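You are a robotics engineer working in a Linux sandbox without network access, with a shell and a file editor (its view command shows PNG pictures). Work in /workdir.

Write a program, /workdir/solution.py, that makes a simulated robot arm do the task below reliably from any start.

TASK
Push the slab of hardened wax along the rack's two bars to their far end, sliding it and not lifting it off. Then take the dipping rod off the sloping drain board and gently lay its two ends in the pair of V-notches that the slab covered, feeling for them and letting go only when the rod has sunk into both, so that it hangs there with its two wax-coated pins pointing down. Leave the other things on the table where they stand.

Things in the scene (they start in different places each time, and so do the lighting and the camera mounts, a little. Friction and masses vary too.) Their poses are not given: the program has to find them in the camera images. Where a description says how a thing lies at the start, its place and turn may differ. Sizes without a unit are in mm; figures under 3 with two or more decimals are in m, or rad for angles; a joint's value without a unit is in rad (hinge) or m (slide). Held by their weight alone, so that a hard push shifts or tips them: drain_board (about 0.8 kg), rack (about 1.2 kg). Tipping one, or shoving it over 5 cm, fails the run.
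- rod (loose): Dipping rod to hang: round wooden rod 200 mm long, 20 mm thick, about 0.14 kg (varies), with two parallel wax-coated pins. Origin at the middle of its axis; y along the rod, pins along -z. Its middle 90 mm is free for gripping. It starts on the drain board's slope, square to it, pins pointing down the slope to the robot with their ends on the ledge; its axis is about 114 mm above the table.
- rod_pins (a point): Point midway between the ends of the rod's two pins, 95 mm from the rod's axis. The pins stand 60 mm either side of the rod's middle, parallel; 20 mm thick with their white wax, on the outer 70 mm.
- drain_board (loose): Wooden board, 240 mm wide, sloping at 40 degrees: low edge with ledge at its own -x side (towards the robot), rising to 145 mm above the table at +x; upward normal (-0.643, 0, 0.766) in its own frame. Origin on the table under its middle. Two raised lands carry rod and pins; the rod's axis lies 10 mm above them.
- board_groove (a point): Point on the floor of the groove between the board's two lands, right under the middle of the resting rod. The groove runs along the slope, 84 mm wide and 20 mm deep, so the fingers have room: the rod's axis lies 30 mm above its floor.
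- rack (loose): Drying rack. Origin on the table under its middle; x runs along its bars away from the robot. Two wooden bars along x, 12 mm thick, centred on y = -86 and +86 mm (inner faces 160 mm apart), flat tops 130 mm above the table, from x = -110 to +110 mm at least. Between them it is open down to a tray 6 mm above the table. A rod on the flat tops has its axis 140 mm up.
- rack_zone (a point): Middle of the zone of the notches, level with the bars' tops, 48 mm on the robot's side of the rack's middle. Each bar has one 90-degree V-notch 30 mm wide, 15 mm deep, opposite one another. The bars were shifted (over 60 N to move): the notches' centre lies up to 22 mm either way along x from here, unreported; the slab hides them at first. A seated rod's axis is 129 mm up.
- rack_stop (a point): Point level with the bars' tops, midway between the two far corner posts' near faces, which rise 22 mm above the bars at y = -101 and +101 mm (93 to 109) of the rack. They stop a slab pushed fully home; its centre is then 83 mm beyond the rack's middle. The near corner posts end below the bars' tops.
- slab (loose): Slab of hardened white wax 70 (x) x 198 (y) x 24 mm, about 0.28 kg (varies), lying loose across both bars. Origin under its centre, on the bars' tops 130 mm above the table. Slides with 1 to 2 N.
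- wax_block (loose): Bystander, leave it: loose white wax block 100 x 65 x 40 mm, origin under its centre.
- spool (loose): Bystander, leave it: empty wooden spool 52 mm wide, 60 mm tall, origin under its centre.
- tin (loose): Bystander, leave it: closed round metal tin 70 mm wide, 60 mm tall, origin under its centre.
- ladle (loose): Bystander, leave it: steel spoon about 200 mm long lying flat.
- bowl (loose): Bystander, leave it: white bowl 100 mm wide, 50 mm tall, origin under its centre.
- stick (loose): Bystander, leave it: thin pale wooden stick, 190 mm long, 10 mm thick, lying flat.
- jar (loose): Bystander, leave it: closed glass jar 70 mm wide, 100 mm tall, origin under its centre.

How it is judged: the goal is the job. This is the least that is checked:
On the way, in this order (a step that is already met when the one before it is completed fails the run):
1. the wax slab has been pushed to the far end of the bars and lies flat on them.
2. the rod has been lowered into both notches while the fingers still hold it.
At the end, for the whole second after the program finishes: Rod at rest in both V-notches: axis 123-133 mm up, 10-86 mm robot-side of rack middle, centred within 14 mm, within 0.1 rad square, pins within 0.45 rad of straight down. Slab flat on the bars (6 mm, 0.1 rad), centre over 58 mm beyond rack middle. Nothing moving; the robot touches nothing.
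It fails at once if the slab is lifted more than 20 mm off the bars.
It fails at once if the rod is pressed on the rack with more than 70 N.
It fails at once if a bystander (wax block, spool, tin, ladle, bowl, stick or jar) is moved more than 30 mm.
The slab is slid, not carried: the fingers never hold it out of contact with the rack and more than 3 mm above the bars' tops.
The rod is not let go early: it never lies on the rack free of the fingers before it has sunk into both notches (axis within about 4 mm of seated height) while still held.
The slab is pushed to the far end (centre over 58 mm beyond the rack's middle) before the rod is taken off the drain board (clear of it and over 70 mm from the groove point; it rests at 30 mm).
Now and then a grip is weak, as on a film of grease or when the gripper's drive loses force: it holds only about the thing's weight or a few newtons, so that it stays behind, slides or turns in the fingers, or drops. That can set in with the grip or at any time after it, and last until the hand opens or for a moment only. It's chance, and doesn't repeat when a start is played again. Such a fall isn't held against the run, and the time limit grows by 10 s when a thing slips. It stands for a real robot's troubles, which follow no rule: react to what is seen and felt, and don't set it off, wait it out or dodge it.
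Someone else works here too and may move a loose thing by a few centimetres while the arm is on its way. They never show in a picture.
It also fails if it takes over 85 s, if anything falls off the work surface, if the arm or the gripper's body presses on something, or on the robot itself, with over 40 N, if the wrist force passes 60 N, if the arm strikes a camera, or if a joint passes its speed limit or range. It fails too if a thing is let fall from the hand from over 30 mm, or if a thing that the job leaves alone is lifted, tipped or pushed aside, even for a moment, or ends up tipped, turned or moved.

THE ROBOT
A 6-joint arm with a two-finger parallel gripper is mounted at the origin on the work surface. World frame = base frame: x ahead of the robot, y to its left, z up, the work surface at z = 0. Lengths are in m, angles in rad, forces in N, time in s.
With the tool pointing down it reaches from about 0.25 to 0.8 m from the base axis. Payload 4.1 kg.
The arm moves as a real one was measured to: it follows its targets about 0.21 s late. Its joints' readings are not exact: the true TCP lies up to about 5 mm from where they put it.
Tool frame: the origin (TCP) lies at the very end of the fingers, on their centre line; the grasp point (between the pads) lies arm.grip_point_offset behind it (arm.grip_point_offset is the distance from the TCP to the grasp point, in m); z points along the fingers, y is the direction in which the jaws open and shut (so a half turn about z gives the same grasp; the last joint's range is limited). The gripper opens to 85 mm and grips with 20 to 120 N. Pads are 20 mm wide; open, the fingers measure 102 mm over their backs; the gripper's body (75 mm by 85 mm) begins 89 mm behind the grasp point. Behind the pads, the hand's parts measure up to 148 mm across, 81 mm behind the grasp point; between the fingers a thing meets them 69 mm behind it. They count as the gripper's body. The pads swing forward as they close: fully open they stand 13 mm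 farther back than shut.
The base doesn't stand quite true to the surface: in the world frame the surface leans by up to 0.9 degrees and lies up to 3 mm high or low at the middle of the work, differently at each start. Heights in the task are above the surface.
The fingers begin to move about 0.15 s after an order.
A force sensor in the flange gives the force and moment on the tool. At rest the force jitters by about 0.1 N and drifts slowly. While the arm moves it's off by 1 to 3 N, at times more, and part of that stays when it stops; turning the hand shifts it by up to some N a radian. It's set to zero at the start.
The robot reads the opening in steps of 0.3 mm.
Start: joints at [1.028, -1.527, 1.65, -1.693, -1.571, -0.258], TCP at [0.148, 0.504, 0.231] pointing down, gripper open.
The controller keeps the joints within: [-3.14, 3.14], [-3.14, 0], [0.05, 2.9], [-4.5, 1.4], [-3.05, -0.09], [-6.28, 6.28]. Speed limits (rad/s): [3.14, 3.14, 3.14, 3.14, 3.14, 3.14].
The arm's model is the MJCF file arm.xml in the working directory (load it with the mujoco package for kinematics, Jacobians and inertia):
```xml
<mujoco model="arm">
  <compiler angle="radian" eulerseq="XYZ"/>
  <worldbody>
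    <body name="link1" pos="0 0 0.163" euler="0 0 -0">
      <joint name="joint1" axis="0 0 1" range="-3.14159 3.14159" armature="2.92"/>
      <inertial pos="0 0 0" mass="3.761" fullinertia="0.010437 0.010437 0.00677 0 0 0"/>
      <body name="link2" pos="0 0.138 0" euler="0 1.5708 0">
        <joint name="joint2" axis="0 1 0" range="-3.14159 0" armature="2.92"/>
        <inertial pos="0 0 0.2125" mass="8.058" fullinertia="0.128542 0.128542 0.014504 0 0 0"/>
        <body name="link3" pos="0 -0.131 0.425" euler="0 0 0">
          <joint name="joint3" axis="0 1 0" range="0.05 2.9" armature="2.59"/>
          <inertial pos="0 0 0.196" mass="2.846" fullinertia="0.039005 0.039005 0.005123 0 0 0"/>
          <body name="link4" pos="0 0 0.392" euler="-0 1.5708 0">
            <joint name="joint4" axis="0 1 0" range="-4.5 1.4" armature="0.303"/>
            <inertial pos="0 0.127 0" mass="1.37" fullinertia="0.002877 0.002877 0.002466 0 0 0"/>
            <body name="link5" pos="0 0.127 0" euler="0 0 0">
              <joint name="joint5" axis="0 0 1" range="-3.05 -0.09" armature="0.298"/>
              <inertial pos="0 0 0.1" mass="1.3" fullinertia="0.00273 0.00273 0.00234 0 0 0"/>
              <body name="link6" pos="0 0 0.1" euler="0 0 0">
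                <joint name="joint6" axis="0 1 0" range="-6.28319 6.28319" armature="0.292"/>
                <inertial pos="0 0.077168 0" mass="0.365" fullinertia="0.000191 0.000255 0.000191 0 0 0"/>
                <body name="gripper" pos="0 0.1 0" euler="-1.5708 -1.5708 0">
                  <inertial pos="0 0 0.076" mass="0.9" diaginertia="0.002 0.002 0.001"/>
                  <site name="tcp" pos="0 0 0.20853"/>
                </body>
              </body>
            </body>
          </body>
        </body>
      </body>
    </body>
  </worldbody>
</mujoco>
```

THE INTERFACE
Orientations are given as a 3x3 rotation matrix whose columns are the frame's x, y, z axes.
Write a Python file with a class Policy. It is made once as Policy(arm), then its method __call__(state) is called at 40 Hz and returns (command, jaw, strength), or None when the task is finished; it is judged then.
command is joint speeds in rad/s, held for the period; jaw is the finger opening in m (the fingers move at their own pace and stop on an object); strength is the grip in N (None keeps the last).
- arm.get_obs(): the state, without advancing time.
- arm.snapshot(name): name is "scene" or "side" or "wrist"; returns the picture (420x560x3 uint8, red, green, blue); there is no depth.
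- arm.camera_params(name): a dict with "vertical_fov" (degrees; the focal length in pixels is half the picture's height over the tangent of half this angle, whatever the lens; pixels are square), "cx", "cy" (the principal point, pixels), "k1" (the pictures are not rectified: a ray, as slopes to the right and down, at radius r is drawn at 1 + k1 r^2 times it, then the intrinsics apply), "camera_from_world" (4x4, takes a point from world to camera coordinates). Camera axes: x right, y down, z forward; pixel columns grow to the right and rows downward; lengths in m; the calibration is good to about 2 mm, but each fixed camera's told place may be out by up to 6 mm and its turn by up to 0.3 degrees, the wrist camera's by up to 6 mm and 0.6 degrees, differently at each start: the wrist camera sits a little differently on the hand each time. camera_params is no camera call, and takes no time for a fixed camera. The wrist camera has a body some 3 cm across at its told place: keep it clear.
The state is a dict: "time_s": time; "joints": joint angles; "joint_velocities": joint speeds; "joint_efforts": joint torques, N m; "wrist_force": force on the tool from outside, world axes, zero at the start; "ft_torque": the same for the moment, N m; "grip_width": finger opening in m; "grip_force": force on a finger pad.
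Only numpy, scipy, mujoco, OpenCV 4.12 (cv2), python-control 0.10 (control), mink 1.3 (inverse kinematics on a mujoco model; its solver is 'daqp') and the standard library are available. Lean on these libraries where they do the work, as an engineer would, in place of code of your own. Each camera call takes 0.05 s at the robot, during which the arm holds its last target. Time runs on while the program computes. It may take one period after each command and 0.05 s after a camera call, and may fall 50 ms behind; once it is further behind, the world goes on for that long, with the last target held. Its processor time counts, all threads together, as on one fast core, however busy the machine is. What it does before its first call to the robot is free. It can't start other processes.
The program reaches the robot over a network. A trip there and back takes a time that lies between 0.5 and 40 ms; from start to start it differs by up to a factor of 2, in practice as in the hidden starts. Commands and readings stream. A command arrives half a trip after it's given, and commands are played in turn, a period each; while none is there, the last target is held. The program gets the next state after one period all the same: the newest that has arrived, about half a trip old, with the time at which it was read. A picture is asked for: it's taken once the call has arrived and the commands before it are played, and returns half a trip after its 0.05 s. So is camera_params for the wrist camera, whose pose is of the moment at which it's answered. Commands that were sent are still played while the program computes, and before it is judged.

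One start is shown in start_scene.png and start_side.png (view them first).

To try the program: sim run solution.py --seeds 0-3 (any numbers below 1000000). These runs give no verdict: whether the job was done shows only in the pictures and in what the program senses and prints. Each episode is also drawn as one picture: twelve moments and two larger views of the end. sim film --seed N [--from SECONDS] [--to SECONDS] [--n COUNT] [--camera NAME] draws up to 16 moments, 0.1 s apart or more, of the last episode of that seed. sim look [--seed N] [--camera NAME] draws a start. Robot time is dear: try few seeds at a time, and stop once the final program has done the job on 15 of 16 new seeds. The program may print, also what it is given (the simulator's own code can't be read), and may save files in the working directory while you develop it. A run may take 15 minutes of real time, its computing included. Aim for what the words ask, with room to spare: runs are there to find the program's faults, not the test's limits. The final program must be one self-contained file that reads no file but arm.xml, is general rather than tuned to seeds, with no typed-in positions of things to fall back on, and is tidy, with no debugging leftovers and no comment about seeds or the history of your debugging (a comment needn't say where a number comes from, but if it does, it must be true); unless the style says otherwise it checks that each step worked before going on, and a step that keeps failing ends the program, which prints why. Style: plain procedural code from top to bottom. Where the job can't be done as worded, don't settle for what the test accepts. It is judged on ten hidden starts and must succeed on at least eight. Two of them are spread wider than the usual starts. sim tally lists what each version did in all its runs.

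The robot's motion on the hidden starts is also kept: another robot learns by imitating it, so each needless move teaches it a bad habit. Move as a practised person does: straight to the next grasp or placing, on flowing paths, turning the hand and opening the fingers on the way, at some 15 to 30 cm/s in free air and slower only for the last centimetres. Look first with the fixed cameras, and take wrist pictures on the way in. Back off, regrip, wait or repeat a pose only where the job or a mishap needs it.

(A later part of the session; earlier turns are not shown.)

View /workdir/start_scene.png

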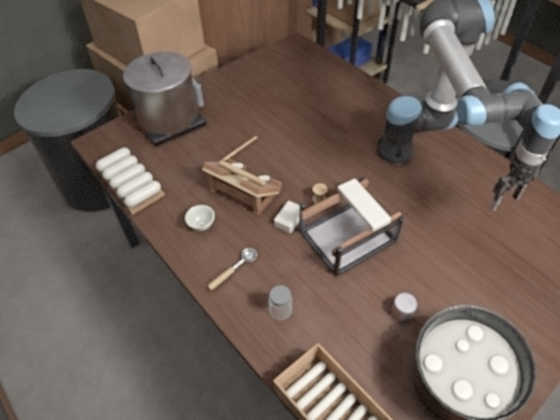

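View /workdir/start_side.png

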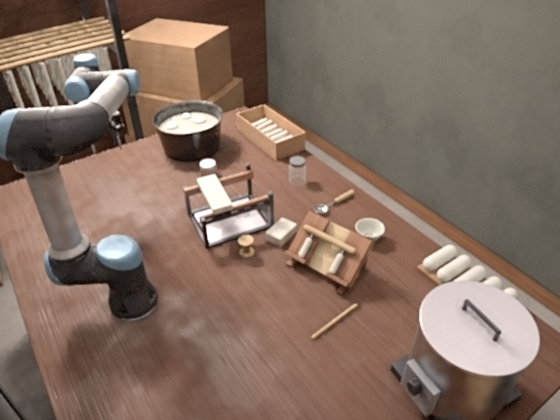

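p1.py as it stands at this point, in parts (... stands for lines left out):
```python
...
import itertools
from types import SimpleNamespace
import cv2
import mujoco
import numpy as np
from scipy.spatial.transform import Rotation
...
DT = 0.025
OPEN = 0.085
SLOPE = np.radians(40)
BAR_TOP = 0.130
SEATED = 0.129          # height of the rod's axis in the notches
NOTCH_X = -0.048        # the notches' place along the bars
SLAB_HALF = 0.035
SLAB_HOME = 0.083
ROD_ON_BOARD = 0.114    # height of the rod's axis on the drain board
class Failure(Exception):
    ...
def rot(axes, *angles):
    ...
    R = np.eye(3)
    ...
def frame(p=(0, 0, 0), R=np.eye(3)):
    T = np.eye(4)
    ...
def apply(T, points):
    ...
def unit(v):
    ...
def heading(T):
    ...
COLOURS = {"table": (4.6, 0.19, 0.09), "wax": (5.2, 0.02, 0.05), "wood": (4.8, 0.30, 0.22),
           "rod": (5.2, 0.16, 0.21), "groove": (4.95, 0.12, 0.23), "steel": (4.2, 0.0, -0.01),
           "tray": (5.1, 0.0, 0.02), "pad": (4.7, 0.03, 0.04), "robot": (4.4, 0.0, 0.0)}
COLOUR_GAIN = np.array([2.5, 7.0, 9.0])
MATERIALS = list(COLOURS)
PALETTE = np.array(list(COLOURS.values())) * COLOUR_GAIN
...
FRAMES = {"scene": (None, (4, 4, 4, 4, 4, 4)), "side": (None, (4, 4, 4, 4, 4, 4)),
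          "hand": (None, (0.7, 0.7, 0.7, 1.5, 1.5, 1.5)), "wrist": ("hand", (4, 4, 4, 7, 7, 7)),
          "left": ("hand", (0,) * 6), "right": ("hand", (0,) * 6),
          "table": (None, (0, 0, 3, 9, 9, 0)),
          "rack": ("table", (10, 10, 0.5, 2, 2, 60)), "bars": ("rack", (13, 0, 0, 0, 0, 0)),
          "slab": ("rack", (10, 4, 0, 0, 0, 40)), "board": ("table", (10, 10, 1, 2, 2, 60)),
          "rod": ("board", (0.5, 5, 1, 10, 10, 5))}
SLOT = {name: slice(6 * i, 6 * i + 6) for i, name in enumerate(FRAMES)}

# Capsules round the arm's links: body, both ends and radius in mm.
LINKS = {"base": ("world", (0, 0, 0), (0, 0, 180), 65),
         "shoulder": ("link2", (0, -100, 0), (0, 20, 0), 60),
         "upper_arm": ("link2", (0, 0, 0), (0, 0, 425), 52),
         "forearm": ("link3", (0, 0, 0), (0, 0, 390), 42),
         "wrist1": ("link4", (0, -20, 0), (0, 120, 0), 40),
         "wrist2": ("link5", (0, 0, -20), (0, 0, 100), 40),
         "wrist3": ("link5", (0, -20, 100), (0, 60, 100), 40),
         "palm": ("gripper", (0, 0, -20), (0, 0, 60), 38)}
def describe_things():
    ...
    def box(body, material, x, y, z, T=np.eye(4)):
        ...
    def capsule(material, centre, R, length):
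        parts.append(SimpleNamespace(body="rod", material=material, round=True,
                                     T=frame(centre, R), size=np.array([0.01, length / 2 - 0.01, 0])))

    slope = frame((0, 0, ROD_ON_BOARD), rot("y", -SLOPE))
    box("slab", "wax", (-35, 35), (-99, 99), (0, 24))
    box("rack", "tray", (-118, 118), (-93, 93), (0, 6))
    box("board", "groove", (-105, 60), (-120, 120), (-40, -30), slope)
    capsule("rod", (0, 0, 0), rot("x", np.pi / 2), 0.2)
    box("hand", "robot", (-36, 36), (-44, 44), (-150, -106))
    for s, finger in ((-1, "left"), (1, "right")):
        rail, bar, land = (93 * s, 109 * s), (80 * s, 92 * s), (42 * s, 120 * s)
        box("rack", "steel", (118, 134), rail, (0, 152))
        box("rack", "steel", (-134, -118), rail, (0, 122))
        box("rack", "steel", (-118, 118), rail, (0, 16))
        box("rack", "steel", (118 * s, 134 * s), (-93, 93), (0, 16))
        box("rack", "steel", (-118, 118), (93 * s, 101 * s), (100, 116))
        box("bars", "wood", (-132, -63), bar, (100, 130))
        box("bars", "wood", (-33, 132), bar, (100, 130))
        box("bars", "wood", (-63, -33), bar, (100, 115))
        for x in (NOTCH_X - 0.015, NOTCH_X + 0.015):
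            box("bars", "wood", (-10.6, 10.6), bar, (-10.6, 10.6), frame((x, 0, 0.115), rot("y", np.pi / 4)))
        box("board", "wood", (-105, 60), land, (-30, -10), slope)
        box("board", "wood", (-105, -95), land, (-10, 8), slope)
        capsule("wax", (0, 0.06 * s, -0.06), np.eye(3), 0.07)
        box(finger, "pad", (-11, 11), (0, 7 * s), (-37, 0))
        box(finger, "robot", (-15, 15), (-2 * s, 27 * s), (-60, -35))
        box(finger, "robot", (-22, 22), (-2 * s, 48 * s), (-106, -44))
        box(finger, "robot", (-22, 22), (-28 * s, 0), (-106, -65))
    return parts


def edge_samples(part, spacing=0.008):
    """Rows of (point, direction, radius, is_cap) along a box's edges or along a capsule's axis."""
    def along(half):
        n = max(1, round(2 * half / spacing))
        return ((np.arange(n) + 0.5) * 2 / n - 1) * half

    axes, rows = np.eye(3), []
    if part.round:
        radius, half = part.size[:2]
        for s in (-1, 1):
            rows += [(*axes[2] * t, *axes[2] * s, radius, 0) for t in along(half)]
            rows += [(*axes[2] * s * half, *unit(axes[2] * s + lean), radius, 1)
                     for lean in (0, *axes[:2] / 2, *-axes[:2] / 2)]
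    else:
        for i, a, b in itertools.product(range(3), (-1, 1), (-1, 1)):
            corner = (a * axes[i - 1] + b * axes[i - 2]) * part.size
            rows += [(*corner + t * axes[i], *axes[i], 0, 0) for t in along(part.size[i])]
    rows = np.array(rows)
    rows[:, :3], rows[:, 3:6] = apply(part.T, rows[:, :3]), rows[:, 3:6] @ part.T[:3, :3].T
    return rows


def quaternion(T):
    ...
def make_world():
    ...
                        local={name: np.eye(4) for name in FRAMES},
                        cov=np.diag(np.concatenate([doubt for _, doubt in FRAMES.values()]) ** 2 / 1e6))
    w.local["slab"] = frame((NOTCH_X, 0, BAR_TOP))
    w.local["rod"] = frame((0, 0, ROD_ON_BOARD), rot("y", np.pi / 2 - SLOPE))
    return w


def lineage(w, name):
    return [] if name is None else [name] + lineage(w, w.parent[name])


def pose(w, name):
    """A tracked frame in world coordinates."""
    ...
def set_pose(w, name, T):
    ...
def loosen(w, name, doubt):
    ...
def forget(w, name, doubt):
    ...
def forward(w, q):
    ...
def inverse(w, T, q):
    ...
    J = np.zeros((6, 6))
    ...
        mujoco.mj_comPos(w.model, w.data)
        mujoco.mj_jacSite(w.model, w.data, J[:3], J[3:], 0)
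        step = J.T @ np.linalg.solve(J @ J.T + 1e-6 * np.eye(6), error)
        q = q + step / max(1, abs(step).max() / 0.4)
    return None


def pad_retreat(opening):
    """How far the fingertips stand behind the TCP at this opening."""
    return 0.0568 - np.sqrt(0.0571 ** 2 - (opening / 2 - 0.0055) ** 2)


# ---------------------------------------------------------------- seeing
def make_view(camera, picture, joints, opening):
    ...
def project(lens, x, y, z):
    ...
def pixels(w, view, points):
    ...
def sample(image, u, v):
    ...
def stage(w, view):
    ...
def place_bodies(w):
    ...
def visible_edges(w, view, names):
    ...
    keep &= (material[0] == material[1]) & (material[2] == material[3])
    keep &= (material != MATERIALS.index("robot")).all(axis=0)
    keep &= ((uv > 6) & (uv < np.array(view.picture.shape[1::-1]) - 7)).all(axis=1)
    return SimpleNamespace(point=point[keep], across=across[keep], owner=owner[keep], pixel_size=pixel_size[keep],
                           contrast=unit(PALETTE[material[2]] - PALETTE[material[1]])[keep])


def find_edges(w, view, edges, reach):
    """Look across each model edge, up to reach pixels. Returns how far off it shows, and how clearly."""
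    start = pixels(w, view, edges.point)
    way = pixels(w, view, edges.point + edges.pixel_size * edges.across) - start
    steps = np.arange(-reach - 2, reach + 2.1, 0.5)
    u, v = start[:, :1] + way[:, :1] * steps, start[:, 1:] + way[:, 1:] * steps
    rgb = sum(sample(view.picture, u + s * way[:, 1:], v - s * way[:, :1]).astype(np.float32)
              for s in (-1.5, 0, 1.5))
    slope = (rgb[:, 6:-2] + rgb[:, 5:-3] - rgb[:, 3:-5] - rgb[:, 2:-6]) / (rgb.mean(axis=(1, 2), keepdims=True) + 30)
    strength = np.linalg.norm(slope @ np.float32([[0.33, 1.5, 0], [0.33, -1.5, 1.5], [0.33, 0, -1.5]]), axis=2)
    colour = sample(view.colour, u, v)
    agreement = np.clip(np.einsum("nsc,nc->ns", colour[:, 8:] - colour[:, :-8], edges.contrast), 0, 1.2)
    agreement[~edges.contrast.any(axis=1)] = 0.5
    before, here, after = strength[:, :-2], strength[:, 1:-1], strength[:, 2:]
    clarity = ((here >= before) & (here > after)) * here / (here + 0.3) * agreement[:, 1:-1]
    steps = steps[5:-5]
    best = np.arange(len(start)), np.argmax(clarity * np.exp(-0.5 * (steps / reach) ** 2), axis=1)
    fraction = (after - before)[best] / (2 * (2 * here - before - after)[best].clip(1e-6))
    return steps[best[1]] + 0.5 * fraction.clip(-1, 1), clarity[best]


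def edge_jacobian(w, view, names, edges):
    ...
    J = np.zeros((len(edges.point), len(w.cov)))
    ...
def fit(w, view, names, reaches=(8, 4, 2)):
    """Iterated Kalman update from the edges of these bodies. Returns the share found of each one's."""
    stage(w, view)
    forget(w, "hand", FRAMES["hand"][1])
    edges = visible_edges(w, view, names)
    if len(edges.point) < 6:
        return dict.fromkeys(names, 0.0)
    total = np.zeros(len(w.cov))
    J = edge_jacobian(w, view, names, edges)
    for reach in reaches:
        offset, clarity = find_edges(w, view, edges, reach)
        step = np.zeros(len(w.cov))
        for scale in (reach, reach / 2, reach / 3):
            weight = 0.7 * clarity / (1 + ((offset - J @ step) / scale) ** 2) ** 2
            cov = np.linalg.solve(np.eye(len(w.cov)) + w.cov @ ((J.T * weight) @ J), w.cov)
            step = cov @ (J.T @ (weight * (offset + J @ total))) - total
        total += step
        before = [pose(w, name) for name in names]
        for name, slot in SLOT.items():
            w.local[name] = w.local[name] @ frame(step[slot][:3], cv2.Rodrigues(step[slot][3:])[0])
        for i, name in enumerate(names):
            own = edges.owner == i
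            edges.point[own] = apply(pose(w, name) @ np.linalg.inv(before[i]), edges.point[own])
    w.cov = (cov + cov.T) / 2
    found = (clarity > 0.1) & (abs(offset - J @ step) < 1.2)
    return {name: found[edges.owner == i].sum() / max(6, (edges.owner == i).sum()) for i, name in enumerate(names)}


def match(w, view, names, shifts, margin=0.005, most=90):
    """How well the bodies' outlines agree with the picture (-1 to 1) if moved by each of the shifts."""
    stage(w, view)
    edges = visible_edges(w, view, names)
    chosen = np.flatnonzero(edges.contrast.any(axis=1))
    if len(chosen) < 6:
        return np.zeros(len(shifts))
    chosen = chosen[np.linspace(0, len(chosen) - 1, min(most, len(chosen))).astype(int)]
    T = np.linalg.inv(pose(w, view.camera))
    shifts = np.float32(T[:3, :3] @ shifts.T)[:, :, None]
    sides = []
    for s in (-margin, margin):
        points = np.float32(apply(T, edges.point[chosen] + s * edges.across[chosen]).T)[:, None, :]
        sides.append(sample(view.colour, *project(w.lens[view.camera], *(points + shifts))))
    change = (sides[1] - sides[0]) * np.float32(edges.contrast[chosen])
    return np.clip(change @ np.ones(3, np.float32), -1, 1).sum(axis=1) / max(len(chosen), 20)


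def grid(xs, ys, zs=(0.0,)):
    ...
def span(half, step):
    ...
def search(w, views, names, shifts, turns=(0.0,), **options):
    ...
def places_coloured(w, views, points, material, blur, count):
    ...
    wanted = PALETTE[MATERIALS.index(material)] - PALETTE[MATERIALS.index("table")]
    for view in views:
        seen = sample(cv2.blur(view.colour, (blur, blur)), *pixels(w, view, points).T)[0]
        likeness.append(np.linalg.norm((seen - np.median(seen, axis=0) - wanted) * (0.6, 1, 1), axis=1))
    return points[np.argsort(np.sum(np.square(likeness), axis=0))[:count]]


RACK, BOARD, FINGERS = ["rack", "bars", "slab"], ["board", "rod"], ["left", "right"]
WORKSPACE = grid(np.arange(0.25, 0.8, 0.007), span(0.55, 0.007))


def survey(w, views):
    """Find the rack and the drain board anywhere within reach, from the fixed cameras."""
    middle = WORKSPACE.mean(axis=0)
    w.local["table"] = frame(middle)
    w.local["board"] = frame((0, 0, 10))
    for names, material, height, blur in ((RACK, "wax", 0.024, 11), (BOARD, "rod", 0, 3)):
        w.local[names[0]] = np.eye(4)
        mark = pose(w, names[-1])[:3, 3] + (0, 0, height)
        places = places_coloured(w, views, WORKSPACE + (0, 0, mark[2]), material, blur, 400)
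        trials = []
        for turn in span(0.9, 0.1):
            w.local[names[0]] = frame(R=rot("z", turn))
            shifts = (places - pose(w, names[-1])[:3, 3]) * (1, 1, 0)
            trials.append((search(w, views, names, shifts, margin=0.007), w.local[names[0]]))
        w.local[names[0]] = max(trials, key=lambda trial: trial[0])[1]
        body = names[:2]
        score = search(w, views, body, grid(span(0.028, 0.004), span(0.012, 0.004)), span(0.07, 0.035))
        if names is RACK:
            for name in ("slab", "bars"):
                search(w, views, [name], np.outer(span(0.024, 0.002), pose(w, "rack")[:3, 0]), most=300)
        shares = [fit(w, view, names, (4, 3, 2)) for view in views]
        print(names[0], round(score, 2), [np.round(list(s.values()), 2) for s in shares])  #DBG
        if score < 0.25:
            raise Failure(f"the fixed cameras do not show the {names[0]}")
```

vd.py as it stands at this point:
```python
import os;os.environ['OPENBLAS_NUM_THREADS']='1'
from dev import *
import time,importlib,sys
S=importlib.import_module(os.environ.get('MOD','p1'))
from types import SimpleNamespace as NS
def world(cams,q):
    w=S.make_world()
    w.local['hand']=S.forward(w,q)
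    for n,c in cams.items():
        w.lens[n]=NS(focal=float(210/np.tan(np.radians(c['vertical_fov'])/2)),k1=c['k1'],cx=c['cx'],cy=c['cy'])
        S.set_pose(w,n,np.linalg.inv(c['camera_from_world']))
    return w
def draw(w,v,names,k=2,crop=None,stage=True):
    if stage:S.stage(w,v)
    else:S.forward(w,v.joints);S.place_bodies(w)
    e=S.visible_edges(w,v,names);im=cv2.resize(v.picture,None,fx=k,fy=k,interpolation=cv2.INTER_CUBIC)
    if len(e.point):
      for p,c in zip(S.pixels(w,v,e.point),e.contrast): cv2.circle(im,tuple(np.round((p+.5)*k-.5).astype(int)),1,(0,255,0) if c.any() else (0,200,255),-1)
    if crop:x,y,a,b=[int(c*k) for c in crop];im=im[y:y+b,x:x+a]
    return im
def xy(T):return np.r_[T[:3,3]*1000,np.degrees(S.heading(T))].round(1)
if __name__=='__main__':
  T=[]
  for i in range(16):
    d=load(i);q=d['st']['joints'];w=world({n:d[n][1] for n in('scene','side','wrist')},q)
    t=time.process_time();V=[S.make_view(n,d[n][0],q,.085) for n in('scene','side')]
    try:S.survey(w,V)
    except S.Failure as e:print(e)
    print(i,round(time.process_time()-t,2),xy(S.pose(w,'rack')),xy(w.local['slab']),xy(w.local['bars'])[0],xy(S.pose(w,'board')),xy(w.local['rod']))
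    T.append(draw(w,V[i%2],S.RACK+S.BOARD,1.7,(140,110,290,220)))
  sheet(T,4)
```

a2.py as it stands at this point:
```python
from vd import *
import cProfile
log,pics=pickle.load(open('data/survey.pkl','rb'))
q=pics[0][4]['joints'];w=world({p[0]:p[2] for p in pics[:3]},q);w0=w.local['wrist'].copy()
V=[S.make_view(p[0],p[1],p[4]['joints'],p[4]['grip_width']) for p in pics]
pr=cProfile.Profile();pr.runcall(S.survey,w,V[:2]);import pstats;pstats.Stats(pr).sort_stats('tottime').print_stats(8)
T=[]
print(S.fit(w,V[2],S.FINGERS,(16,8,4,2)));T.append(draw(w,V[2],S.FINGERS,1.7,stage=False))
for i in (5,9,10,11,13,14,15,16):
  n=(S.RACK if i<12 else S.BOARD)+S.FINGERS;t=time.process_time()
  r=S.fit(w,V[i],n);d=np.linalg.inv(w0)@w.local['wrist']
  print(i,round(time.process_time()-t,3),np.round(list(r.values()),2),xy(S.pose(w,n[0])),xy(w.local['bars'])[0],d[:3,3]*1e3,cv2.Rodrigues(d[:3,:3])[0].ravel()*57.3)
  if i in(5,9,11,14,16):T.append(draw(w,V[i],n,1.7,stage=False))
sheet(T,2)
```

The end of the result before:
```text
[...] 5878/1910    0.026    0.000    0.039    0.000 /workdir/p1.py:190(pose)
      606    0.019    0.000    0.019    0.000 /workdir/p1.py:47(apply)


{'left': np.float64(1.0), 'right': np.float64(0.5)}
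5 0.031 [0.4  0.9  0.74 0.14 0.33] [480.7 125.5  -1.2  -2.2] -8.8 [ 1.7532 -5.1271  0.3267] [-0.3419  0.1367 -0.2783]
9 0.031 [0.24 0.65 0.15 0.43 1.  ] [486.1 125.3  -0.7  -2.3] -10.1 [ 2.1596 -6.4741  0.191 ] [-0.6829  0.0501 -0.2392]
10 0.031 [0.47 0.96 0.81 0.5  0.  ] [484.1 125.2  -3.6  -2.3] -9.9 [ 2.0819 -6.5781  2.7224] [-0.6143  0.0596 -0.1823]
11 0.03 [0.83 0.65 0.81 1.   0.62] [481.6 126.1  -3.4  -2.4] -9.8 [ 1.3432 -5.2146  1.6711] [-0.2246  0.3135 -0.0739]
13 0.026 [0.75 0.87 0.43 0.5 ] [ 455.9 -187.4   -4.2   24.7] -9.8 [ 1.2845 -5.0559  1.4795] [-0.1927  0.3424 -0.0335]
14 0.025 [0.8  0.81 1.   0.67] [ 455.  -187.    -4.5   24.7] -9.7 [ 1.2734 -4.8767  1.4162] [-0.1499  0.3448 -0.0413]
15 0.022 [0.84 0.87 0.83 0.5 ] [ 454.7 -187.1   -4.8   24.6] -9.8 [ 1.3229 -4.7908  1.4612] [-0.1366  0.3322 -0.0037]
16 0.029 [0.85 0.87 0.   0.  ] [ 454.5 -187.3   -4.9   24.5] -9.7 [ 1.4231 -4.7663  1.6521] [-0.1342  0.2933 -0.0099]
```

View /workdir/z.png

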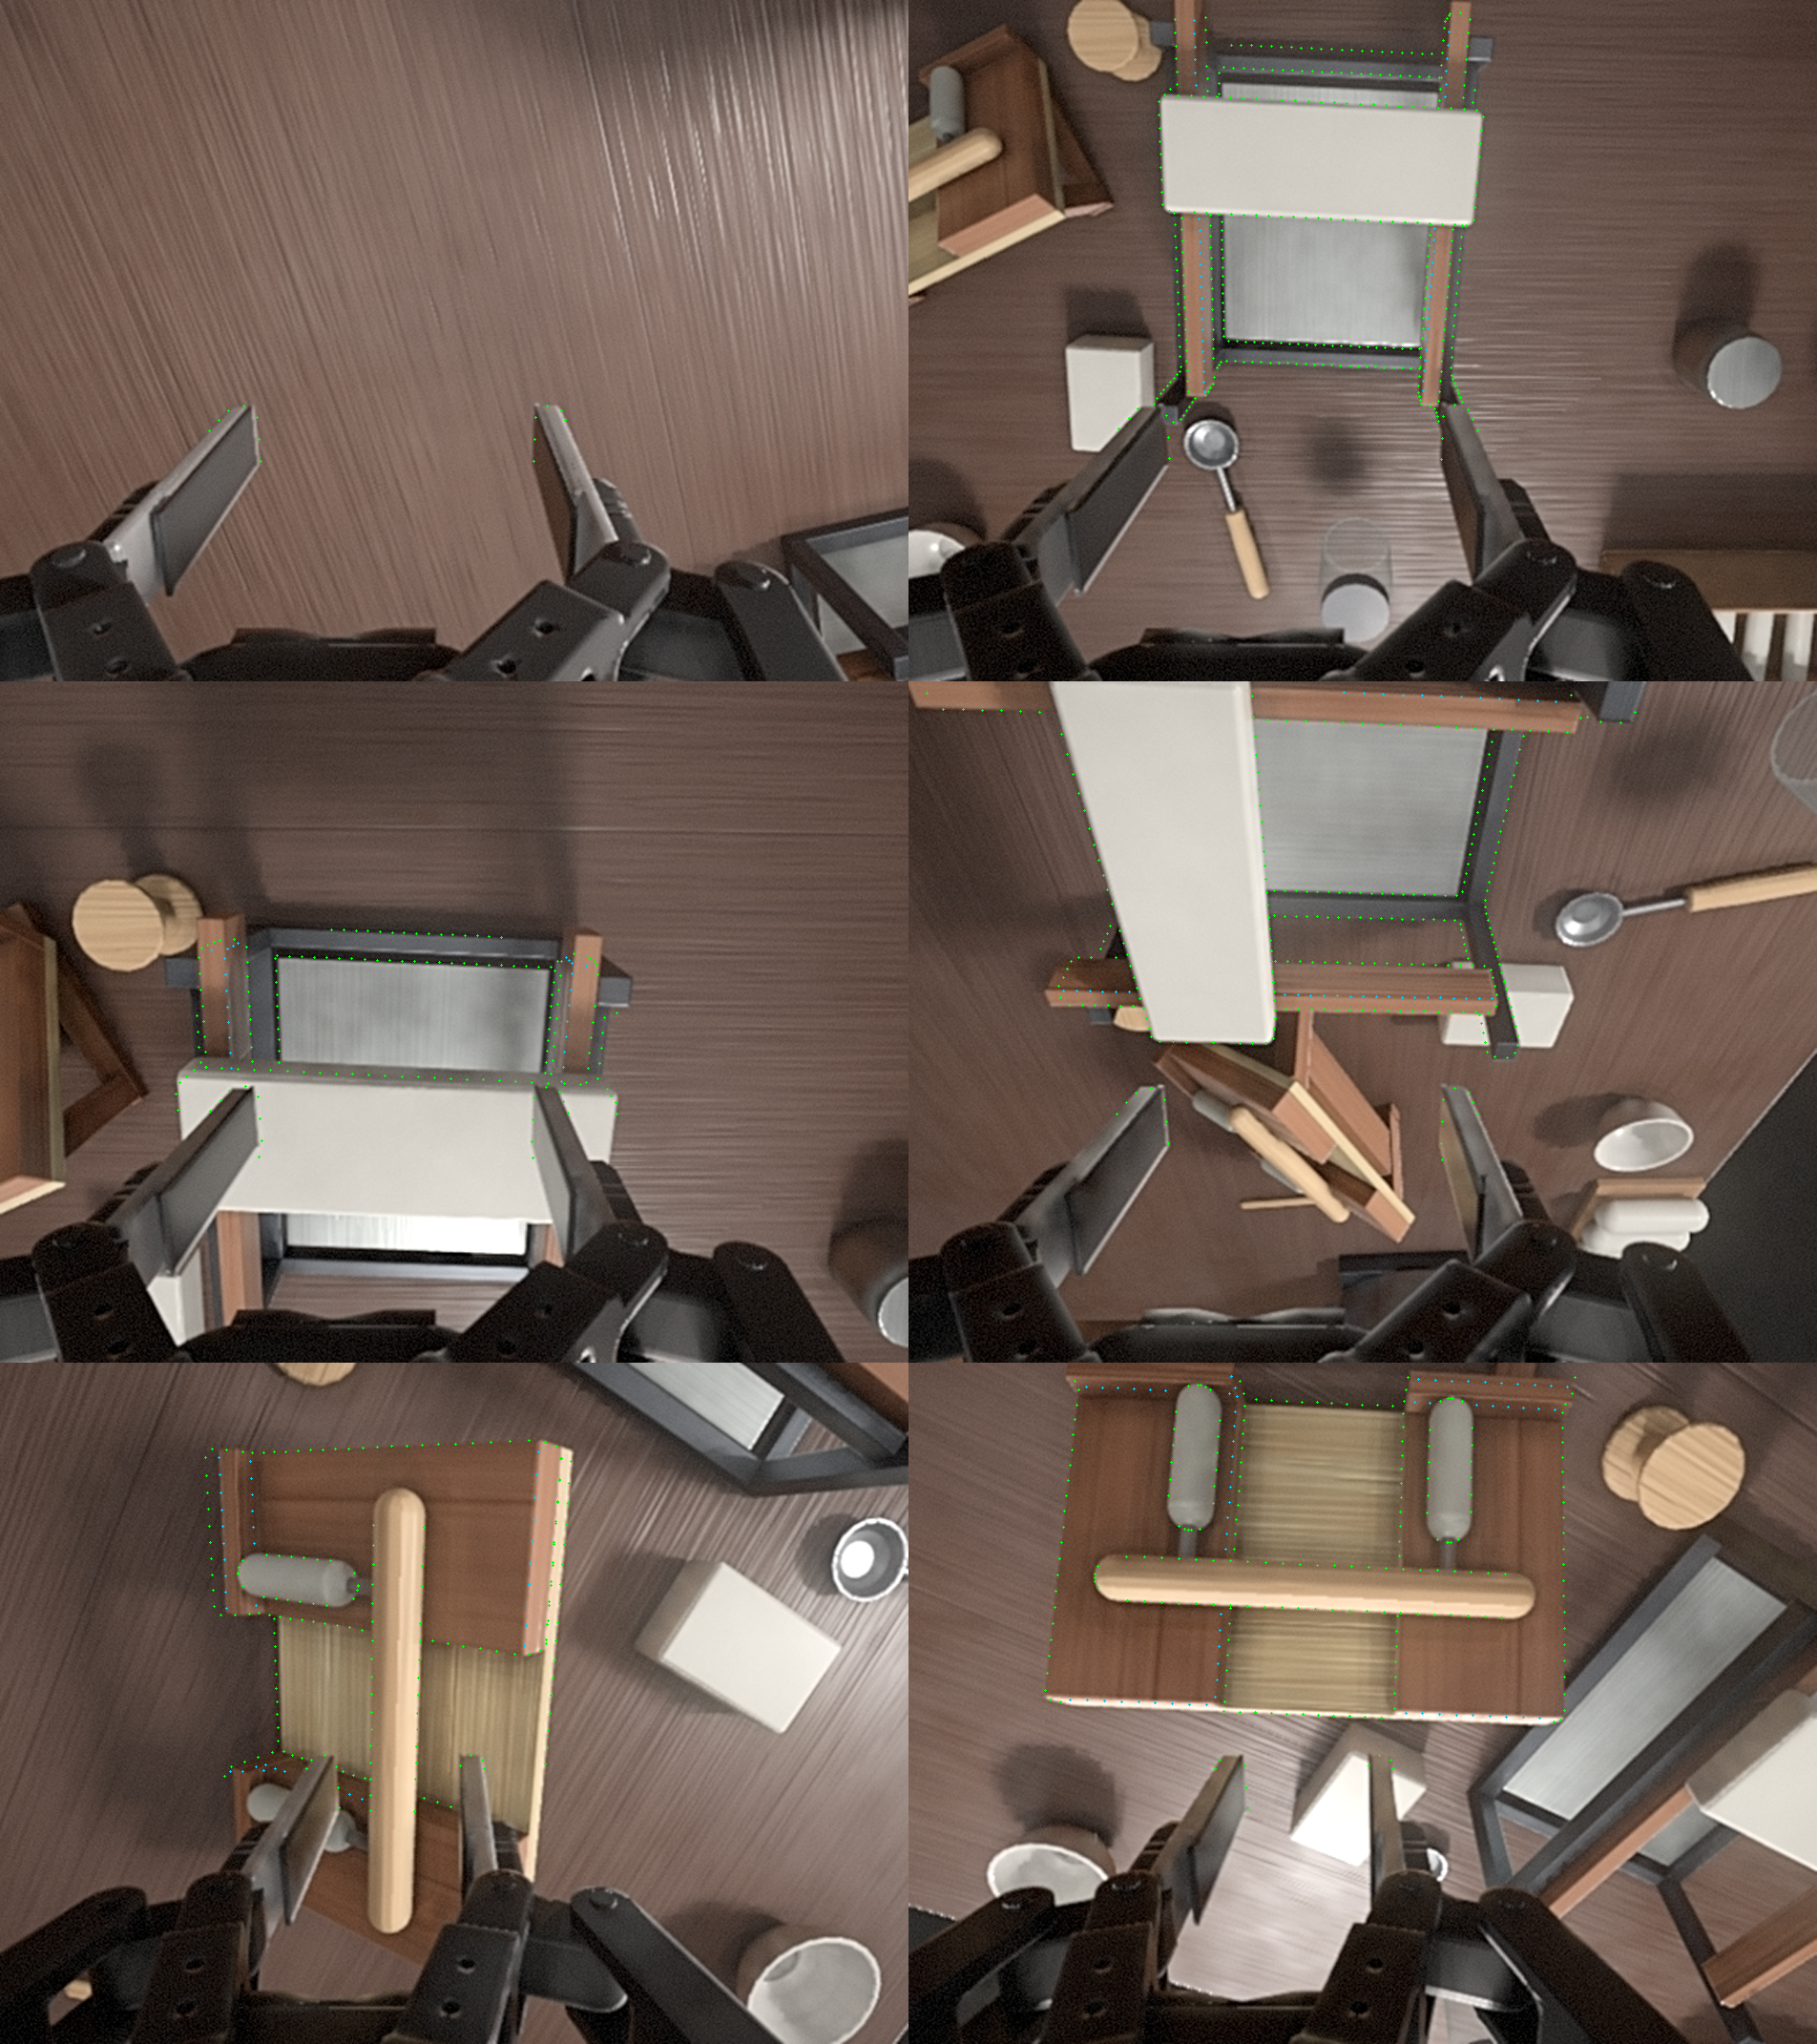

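```bash
cd /workdir; cat > ed.py <<'E'
def sub(f,*pairs):
    s=open(f).read()
    for a,b in zip(pairs[::2],pairs[1::2]):
        assert s.count(a)==1,(s.count(a),a)
        s=s.replace(a,b)
    open(f,'w').write(s)
def between(f,a,b,new):
    s=open(f).read();i=s.index(a);j=s.index(b,i+1) if b else len(s)
    open(f,'w').write(s[:i]+new+s[j:])
E
cat > e1.py <<'E'
from ed import *
f='p1.py'
between(f,'def edge_samples','def lineage','''def edge_samples(part):
    """Points on a box's edges or a capsule's axis: rows of place, direction, two face normals, radius, is_cap."""
    def along(half):
        n = max(2, round(2 * half / (0.004 if part.material == "pad" else 0.008)))
        return ((np.arange(n) + 0.5) * 2 / n - 1) * half

    axes, rows = np.eye(3), []
    if part.round:
        radius, half = part.size[:2]
        for s in (-1, 1):
            rows += [(*axes[2] * t, *axes[2] * s, *np.zeros(6), radius, 0) for t in along(half)]
            rows += [(*axes[2] * s * half, *unit(axes[2] * s + lean), *np.zeros(6), radius, 1)
                     for lean in (0, *axes[:2] / 2, *-axes[:2] / 2)]
    else:
        for i, a, b in itertools.product(range(3), (-1, 1), (-1, 1)):
            a, b = a * axes[i - 1], b * axes[i - 2]
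            rows += [(*(a + b) * part.size + t * axes[i], *axes[i], *a, *b, 0, 0) for t in along(part.size[i])]
    rows = np.array(rows)
    rows[:, :12] = (rows[:, :12].reshape(-1, 3) @ part.T[:3, :3].T).reshape(-1, 12)
    rows[:, :3] += part.T[:3, 3]
    return rows


def make_world():
    """The arm's model, the things' parts and the filter's state."""
    model, parts = mujoco.MjModel.from_xml_path("arm.xml"), describe_things()
    edges = {name: np.vstack([edge_samples(p) for p in parts if p.body == name and p.material != "robot"])
             for name in RACK + BOARD + FINGERS}
    w = SimpleNamespace(model=model, data=mujoco.MjData(model), parts=parts, edges=edges, lens={},
                        parent={name: parent for name, (parent, _) in FRAMES.items()},
                        local={name: np.eye(4) for name in FRAMES},
                        cov=np.diag(np.concatenate([doubt for _, doubt in FRAMES.values()]) ** 2 / 1e6))
    w.local["slab"] = frame((NOTCH_X, 0, BAR_TOP))
    w.local["rod"] = frame((0, 0, ROD_ON_BOARD), rot("y", np.pi / 2 - SLOPE))
    return w


''')
sub(f,'RACK, BOARD, FINGERS = ["rack", "bars", "slab"], ["board", "rod"], ["left", "right"]\n','',
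'\n# Capsules round','RACK, BOARD, FINGERS = ["rack", "bars", "slab"], ["board", "rod"], ["left", "right"]\n\n# Capsules round',
'def pad_retreat','''def link_capsules(w):
    """Both ends and the radius of each link, at the joints last given to forward()."""
    capsules = {}
    for name, (body, a, b, radius) in LINKS.items():
        body = w.data.body(body)
        capsules[name] = (*body.xpos + np.array([a, b]) @ body.xmat.reshape(3, 3).T / 1000, radius / 1000)
    return capsules


def pad_retreat''')
between(f,'    place_bodies(w)\n','def find_edges','''    w.links = link_capsules(w)


def cast(w, eye, rays):
    """What each ray meets first: its distance, its material and, for a box, the axis of the face."""
    distance, material = np.full(len(rays), 9.0), np.full(len(rays), MATERIALS.index("table"))
    face = np.zeros((len(rays), 3))
    bodies = {name: pose(w, name) for name in FRAMES}
    capsules = [(*link, "robot") for link in w.links.values()]
    middle = unit(rays.sum(axis=0))
    spread = np.arccos((rays @ middle).min(initial=1))

    def out_of_sight(centre, radius):
        size = np.linalg.norm(centre - eye)
        return size > radius and np.arccos(0.9999 * (centre - eye) @ middle / size) > spread + np.arcsin(radius / size)

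    for part in w.parts:
        T = bodies[part.body] @ part.T
        if part.round:
            capsules.append((*T[:3, 3] + np.outer((-1, 1), T[:3, 2]) * part.size[1], part.size[0], part.material))
        elif not out_of_sight(T[:3, 3], np.linalg.norm(part.size)):
            pace = 1 / (T[:3, :3].T @ rays.T + 1e-12)
            centre, half = ((T[:3, 3] - eye) @ T[:3, :3])[:, None] * pace, part.size[:, None] * abs(pace)
            enter, leave = (centre - half).max(axis=0), (centre + half).min(axis=0)
            hit = np.flatnonzero((enter > 0) & (enter < leave) & (enter < distance))
            distance[hit], material[hit] = enter[hit], MATERIALS.index(part.material)
            face[hit] = T[:3, :3].T[(centre[:, hit] - half[:, hit]).argmax(axis=0)]
    for a, b, radius, name in capsules:
        if not out_of_sight((a + b) / 2, np.linalg.norm(b - a) / 2 + radius):
            a, axis = a - eye, b - a
            to_end, to_axis = rays @ a, rays @ axis
            t = np.clip((to_end * to_axis - a @ axis) / (axis @ axis - to_axis ** 2 + 1e-12), 0, 1)
            depth = to_end + t * to_axis
            inside = radius ** 2 + depth ** 2 - (a @ a + 2 * t * (a @ axis) + t * t * (axis @ axis))
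            depth -= np.sqrt(inside.clip(0))
            hit = (inside > 0) & (depth > 0) & (depth < distance)
            distance[hit], material[hit], face[hit] = depth[hit], MATERIALS.index(name), 0
    return distance, material, face


def visible_edges(w, view, names, stride=1):
    """The edge points of these bodies that should show, with the change of colour across each."""
    eye = pose(w, view.camera)[:3, 3]
    tables = []
    for i, name in enumerate(names):
        T, rows = pose(w, name), w.edges[name][::stride]
        to_eye = apply(np.linalg.inv(T), eye) - rows[:, :3]
        rows = rows[((rows[:, 6:9] * to_eye).sum(axis=1) >= 0) | ((rows[:, 9:12] * to_eye).sum(axis=1) >= 0)]
        tables.append(np.c_[apply(T, rows[:, :3]), rows[:, 3:6] @ T[:3, :3].T, rows[:, 12:], np.full(len(rows), i)])
    point, along, radius, is_cap, owner = np.split(np.vstack(tables), (3, 6, 7, 8), axis=1)
    ray = unit(point - eye)
    across = unit(np.cross(ray, along))
    across = np.where(is_cap > 0, np.cross(across, ray), across)
    point = point + radius * across
    pixel_size = np.linalg.norm(point - eye, axis=1, keepdims=True) / w.lens[view.camera].focal

    rays = unit(np.vstack([point - eye + s * pixel_size * across for s in (-2, -0.15, 0.15, 2)]))
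    distance, material, face = (a.reshape(4, -1, *a.shape[1:]) for a in cast(w, eye, rays))
    alike = abs((face[1:] * face[:-1]).sum(axis=2)) > 0.9
    crease = alike[0] & ~alike[1] & alike[2] & (material[1] == MATERIALS.index("wood"))
    uv = pixels(w, view, point)
    keep = distance[1:3].min(axis=0) > np.linalg.norm(point - eye, axis=1) - 0.002 - radius[:, 0]
    keep &= ((material[1] != material[2]) | crease) & (material[0] == material[1]) & (material[2] == material[3])
    keep &= (material != MATERIALS.index("robot")).all(axis=0)
    keep &= ((uv > 6) & (uv < np.array(view.picture.shape[1::-1]) - 7)).all(axis=1)
    return SimpleNamespace(point=point[keep], across=across[keep], owner=owner[keep, 0].astype(int),
                           pixel_size=pixel_size[keep],
                           contrast=unit(PALETTE[material[2]] - PALETTE[material[1]])[keep])


''')
sub(f,'margin=0.005, most=90','margin=0.005, stride=3','''    edges = visible_edges(w, view, names)
    chosen''','''    edges = visible_edges(w, view, names, stride)
    chosen''','    chosen = chosen[np.linspace(0, len(chosen) - 1, min(most, len(chosen))).astype(int)]\n','','most=300','stride=1','margin=0.007)','margin=0.007, stride=4)',
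'''(-15, 15), (-2 * s, 27 * s), (-60, -35))''','(-13, 13), (0, 24 * s), (-60, -38))',
'(-22, 22), (-2 * s, 48 * s), (-106, -44))','(-20, 20), (-2 * s, 44 * s), (-106, -46))',
'(-22, 22), (-28 * s, 0), (-106, -65))','(-20, 20), (-22 * s, 0), (-106, -68))')
sub('vd.py',';S.place_bodies(w)','')
E
python e1.py; cat > a2.py <<'E'
from vd import *
log,pics=pickle.load(open('data/survey.pkl','rb'))
q=pics[0][4]['joints'];w=world({p[0]:p[2] for p in pics[:3]},q);w0=w.local['wrist'].copy()
V=[S.make_view(p[0],p[1],p[4]['joints'],p[4]['grip_width']) for p in pics]
t=time.process_time();S.survey(w,V[:2]);print(time.process_time()-t)
T=[]
for i in (13,14,15,16,11,10,5,9):
  n=(S.RACK[1:] if i<12 else S.BOARD);t=time.process_time()
  if i==11:S.loosen(w,'rack',(3,3,1,0,0,10));S.loosen(w,'bars',(3,0,0,0,0,0));S.loosen(w,'slab',(3,0,0,0,0,0));w.edges['rack']=w.edges['rack'][(w.edges['rack'][:,0]>.11)&(w.edges['rack'][:,2]>.03)];w.edges['bars']=w.edges['bars'][(w.edges['bars'][:,2]>.129)&(w.edges['bars'][:,0]>-.13)]
  if i<12:n=S.RACK
  r=S.fit(w,V[i],n,(12,6,3,2));d=np.linalg.inv(w0)@w.local['wrist'];V[i].T=S.pose(w,'wrist');V[i].O=S.pose(w,n[0])
  print(i,round(time.process_time()-t,3),np.round(list(r.values()),2),xy(S.pose(w,n[0])),xy(w.local['bars'])[0],d[:3,3]*1e3,cv2.Rodrigues(d[:3,:3])[0].ravel()*57.3)
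def grid(im,n=40):
  im=im.copy();o=im.copy()
  for k in range(0,im.shape[0],n):
    c=(255,0,0) if k==im.shape[0]//2 else (0,255,0);cv2.line(o,(k,0),(k,999),c);cv2.line(o,(0,k),(999,k),c)
  return cv2.addWeighted(im,.7,o,.3,0)
def v(i,c,a,b):
  u=np.array(a)*.0005;x=np.array(b)*.0005
  return grid(rect((255*(pics[i][1]/255)**.7).astype('u1'),dict(pics[i][2],camera_from_world=np.linalg.inv(V[i].T)@V[i].O),np.array(c)-320*u-320*x,u,x,640,640))
X,Y,Z=np.eye(3)
sheet([v(5,.016*Z,X,-Y),v(9,.016*Z,X,-Y),v(11,.016*Z,X,-Y),v(5,.13*Z,X,-Y),v(9,.13*Z,X,-Y),v(11,-.08*Y,X,-Z)],3)
E
python a2.py
```

View /workdir/z.png

```text
rack 0.56 [array([0.87, 0.84, 0.97]), array([0.66, 0.83, 0.7 ])]
board 0.58 [array([0.91, 0.98]), array([0.64, 0.88])]
1.325337784
13 0.038 [0.77 0.77] [ 456.7 -186.3   -1.2   24.5] -9.1 [ 4.3551 -1.4967 -2.4914] [ 0.2292  0.0509 -0.1735]
14 0.035 [0.77 0.84] [ 456.8 -186.2   -1.4   24.6] -9.1 [ 4.6544 -1.3789 -2.5285] [ 0.2435  0.0377 -0.1733]
15 0.035 [0.83 0.86] [ 458.2 -187.3   -2.9   24.5] -9.0 [ 4.0852  0.4117 -1.0232] [ 0.3114  0.2008 -0.1271]
16 0.037 [0.89 0.88] [ 456.  -187.5   -3.1   24.5] -8.9 [ 2.5125 -1.2668 -0.4954] [ 0.2066  0.1137 -0.1847]
11 0.036 [0.71 0.81 0.95] [481.1 126.   -2.3  -2.2] -9.2 [ 2.5011 -0.8635 -0.5584] [ 0.2755  0.1149 -0.2201]
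10 0.034 [0.56 0.97 0.81] [480.9 125.8  -1.8  -2.3] -9.3 [ 1.9259 -0.7369  0.0278] [ 0.3003  0.1827 -0.142 ]
5 0.037 [0.5  0.99 0.75] [481.1 125.9  -2.   -2.3] -9.5 [ 2.026  -0.7455  0.5259] [ 0.3461  0.1903 -0.158 ]
9 0.031 [0.   0.97 0.29] [481.3 126.   -2.2  -2.3] -9.4 [ 2.0738 -1.0393  0.8879] [ 0.3332  0.1871 -0.1308]
```

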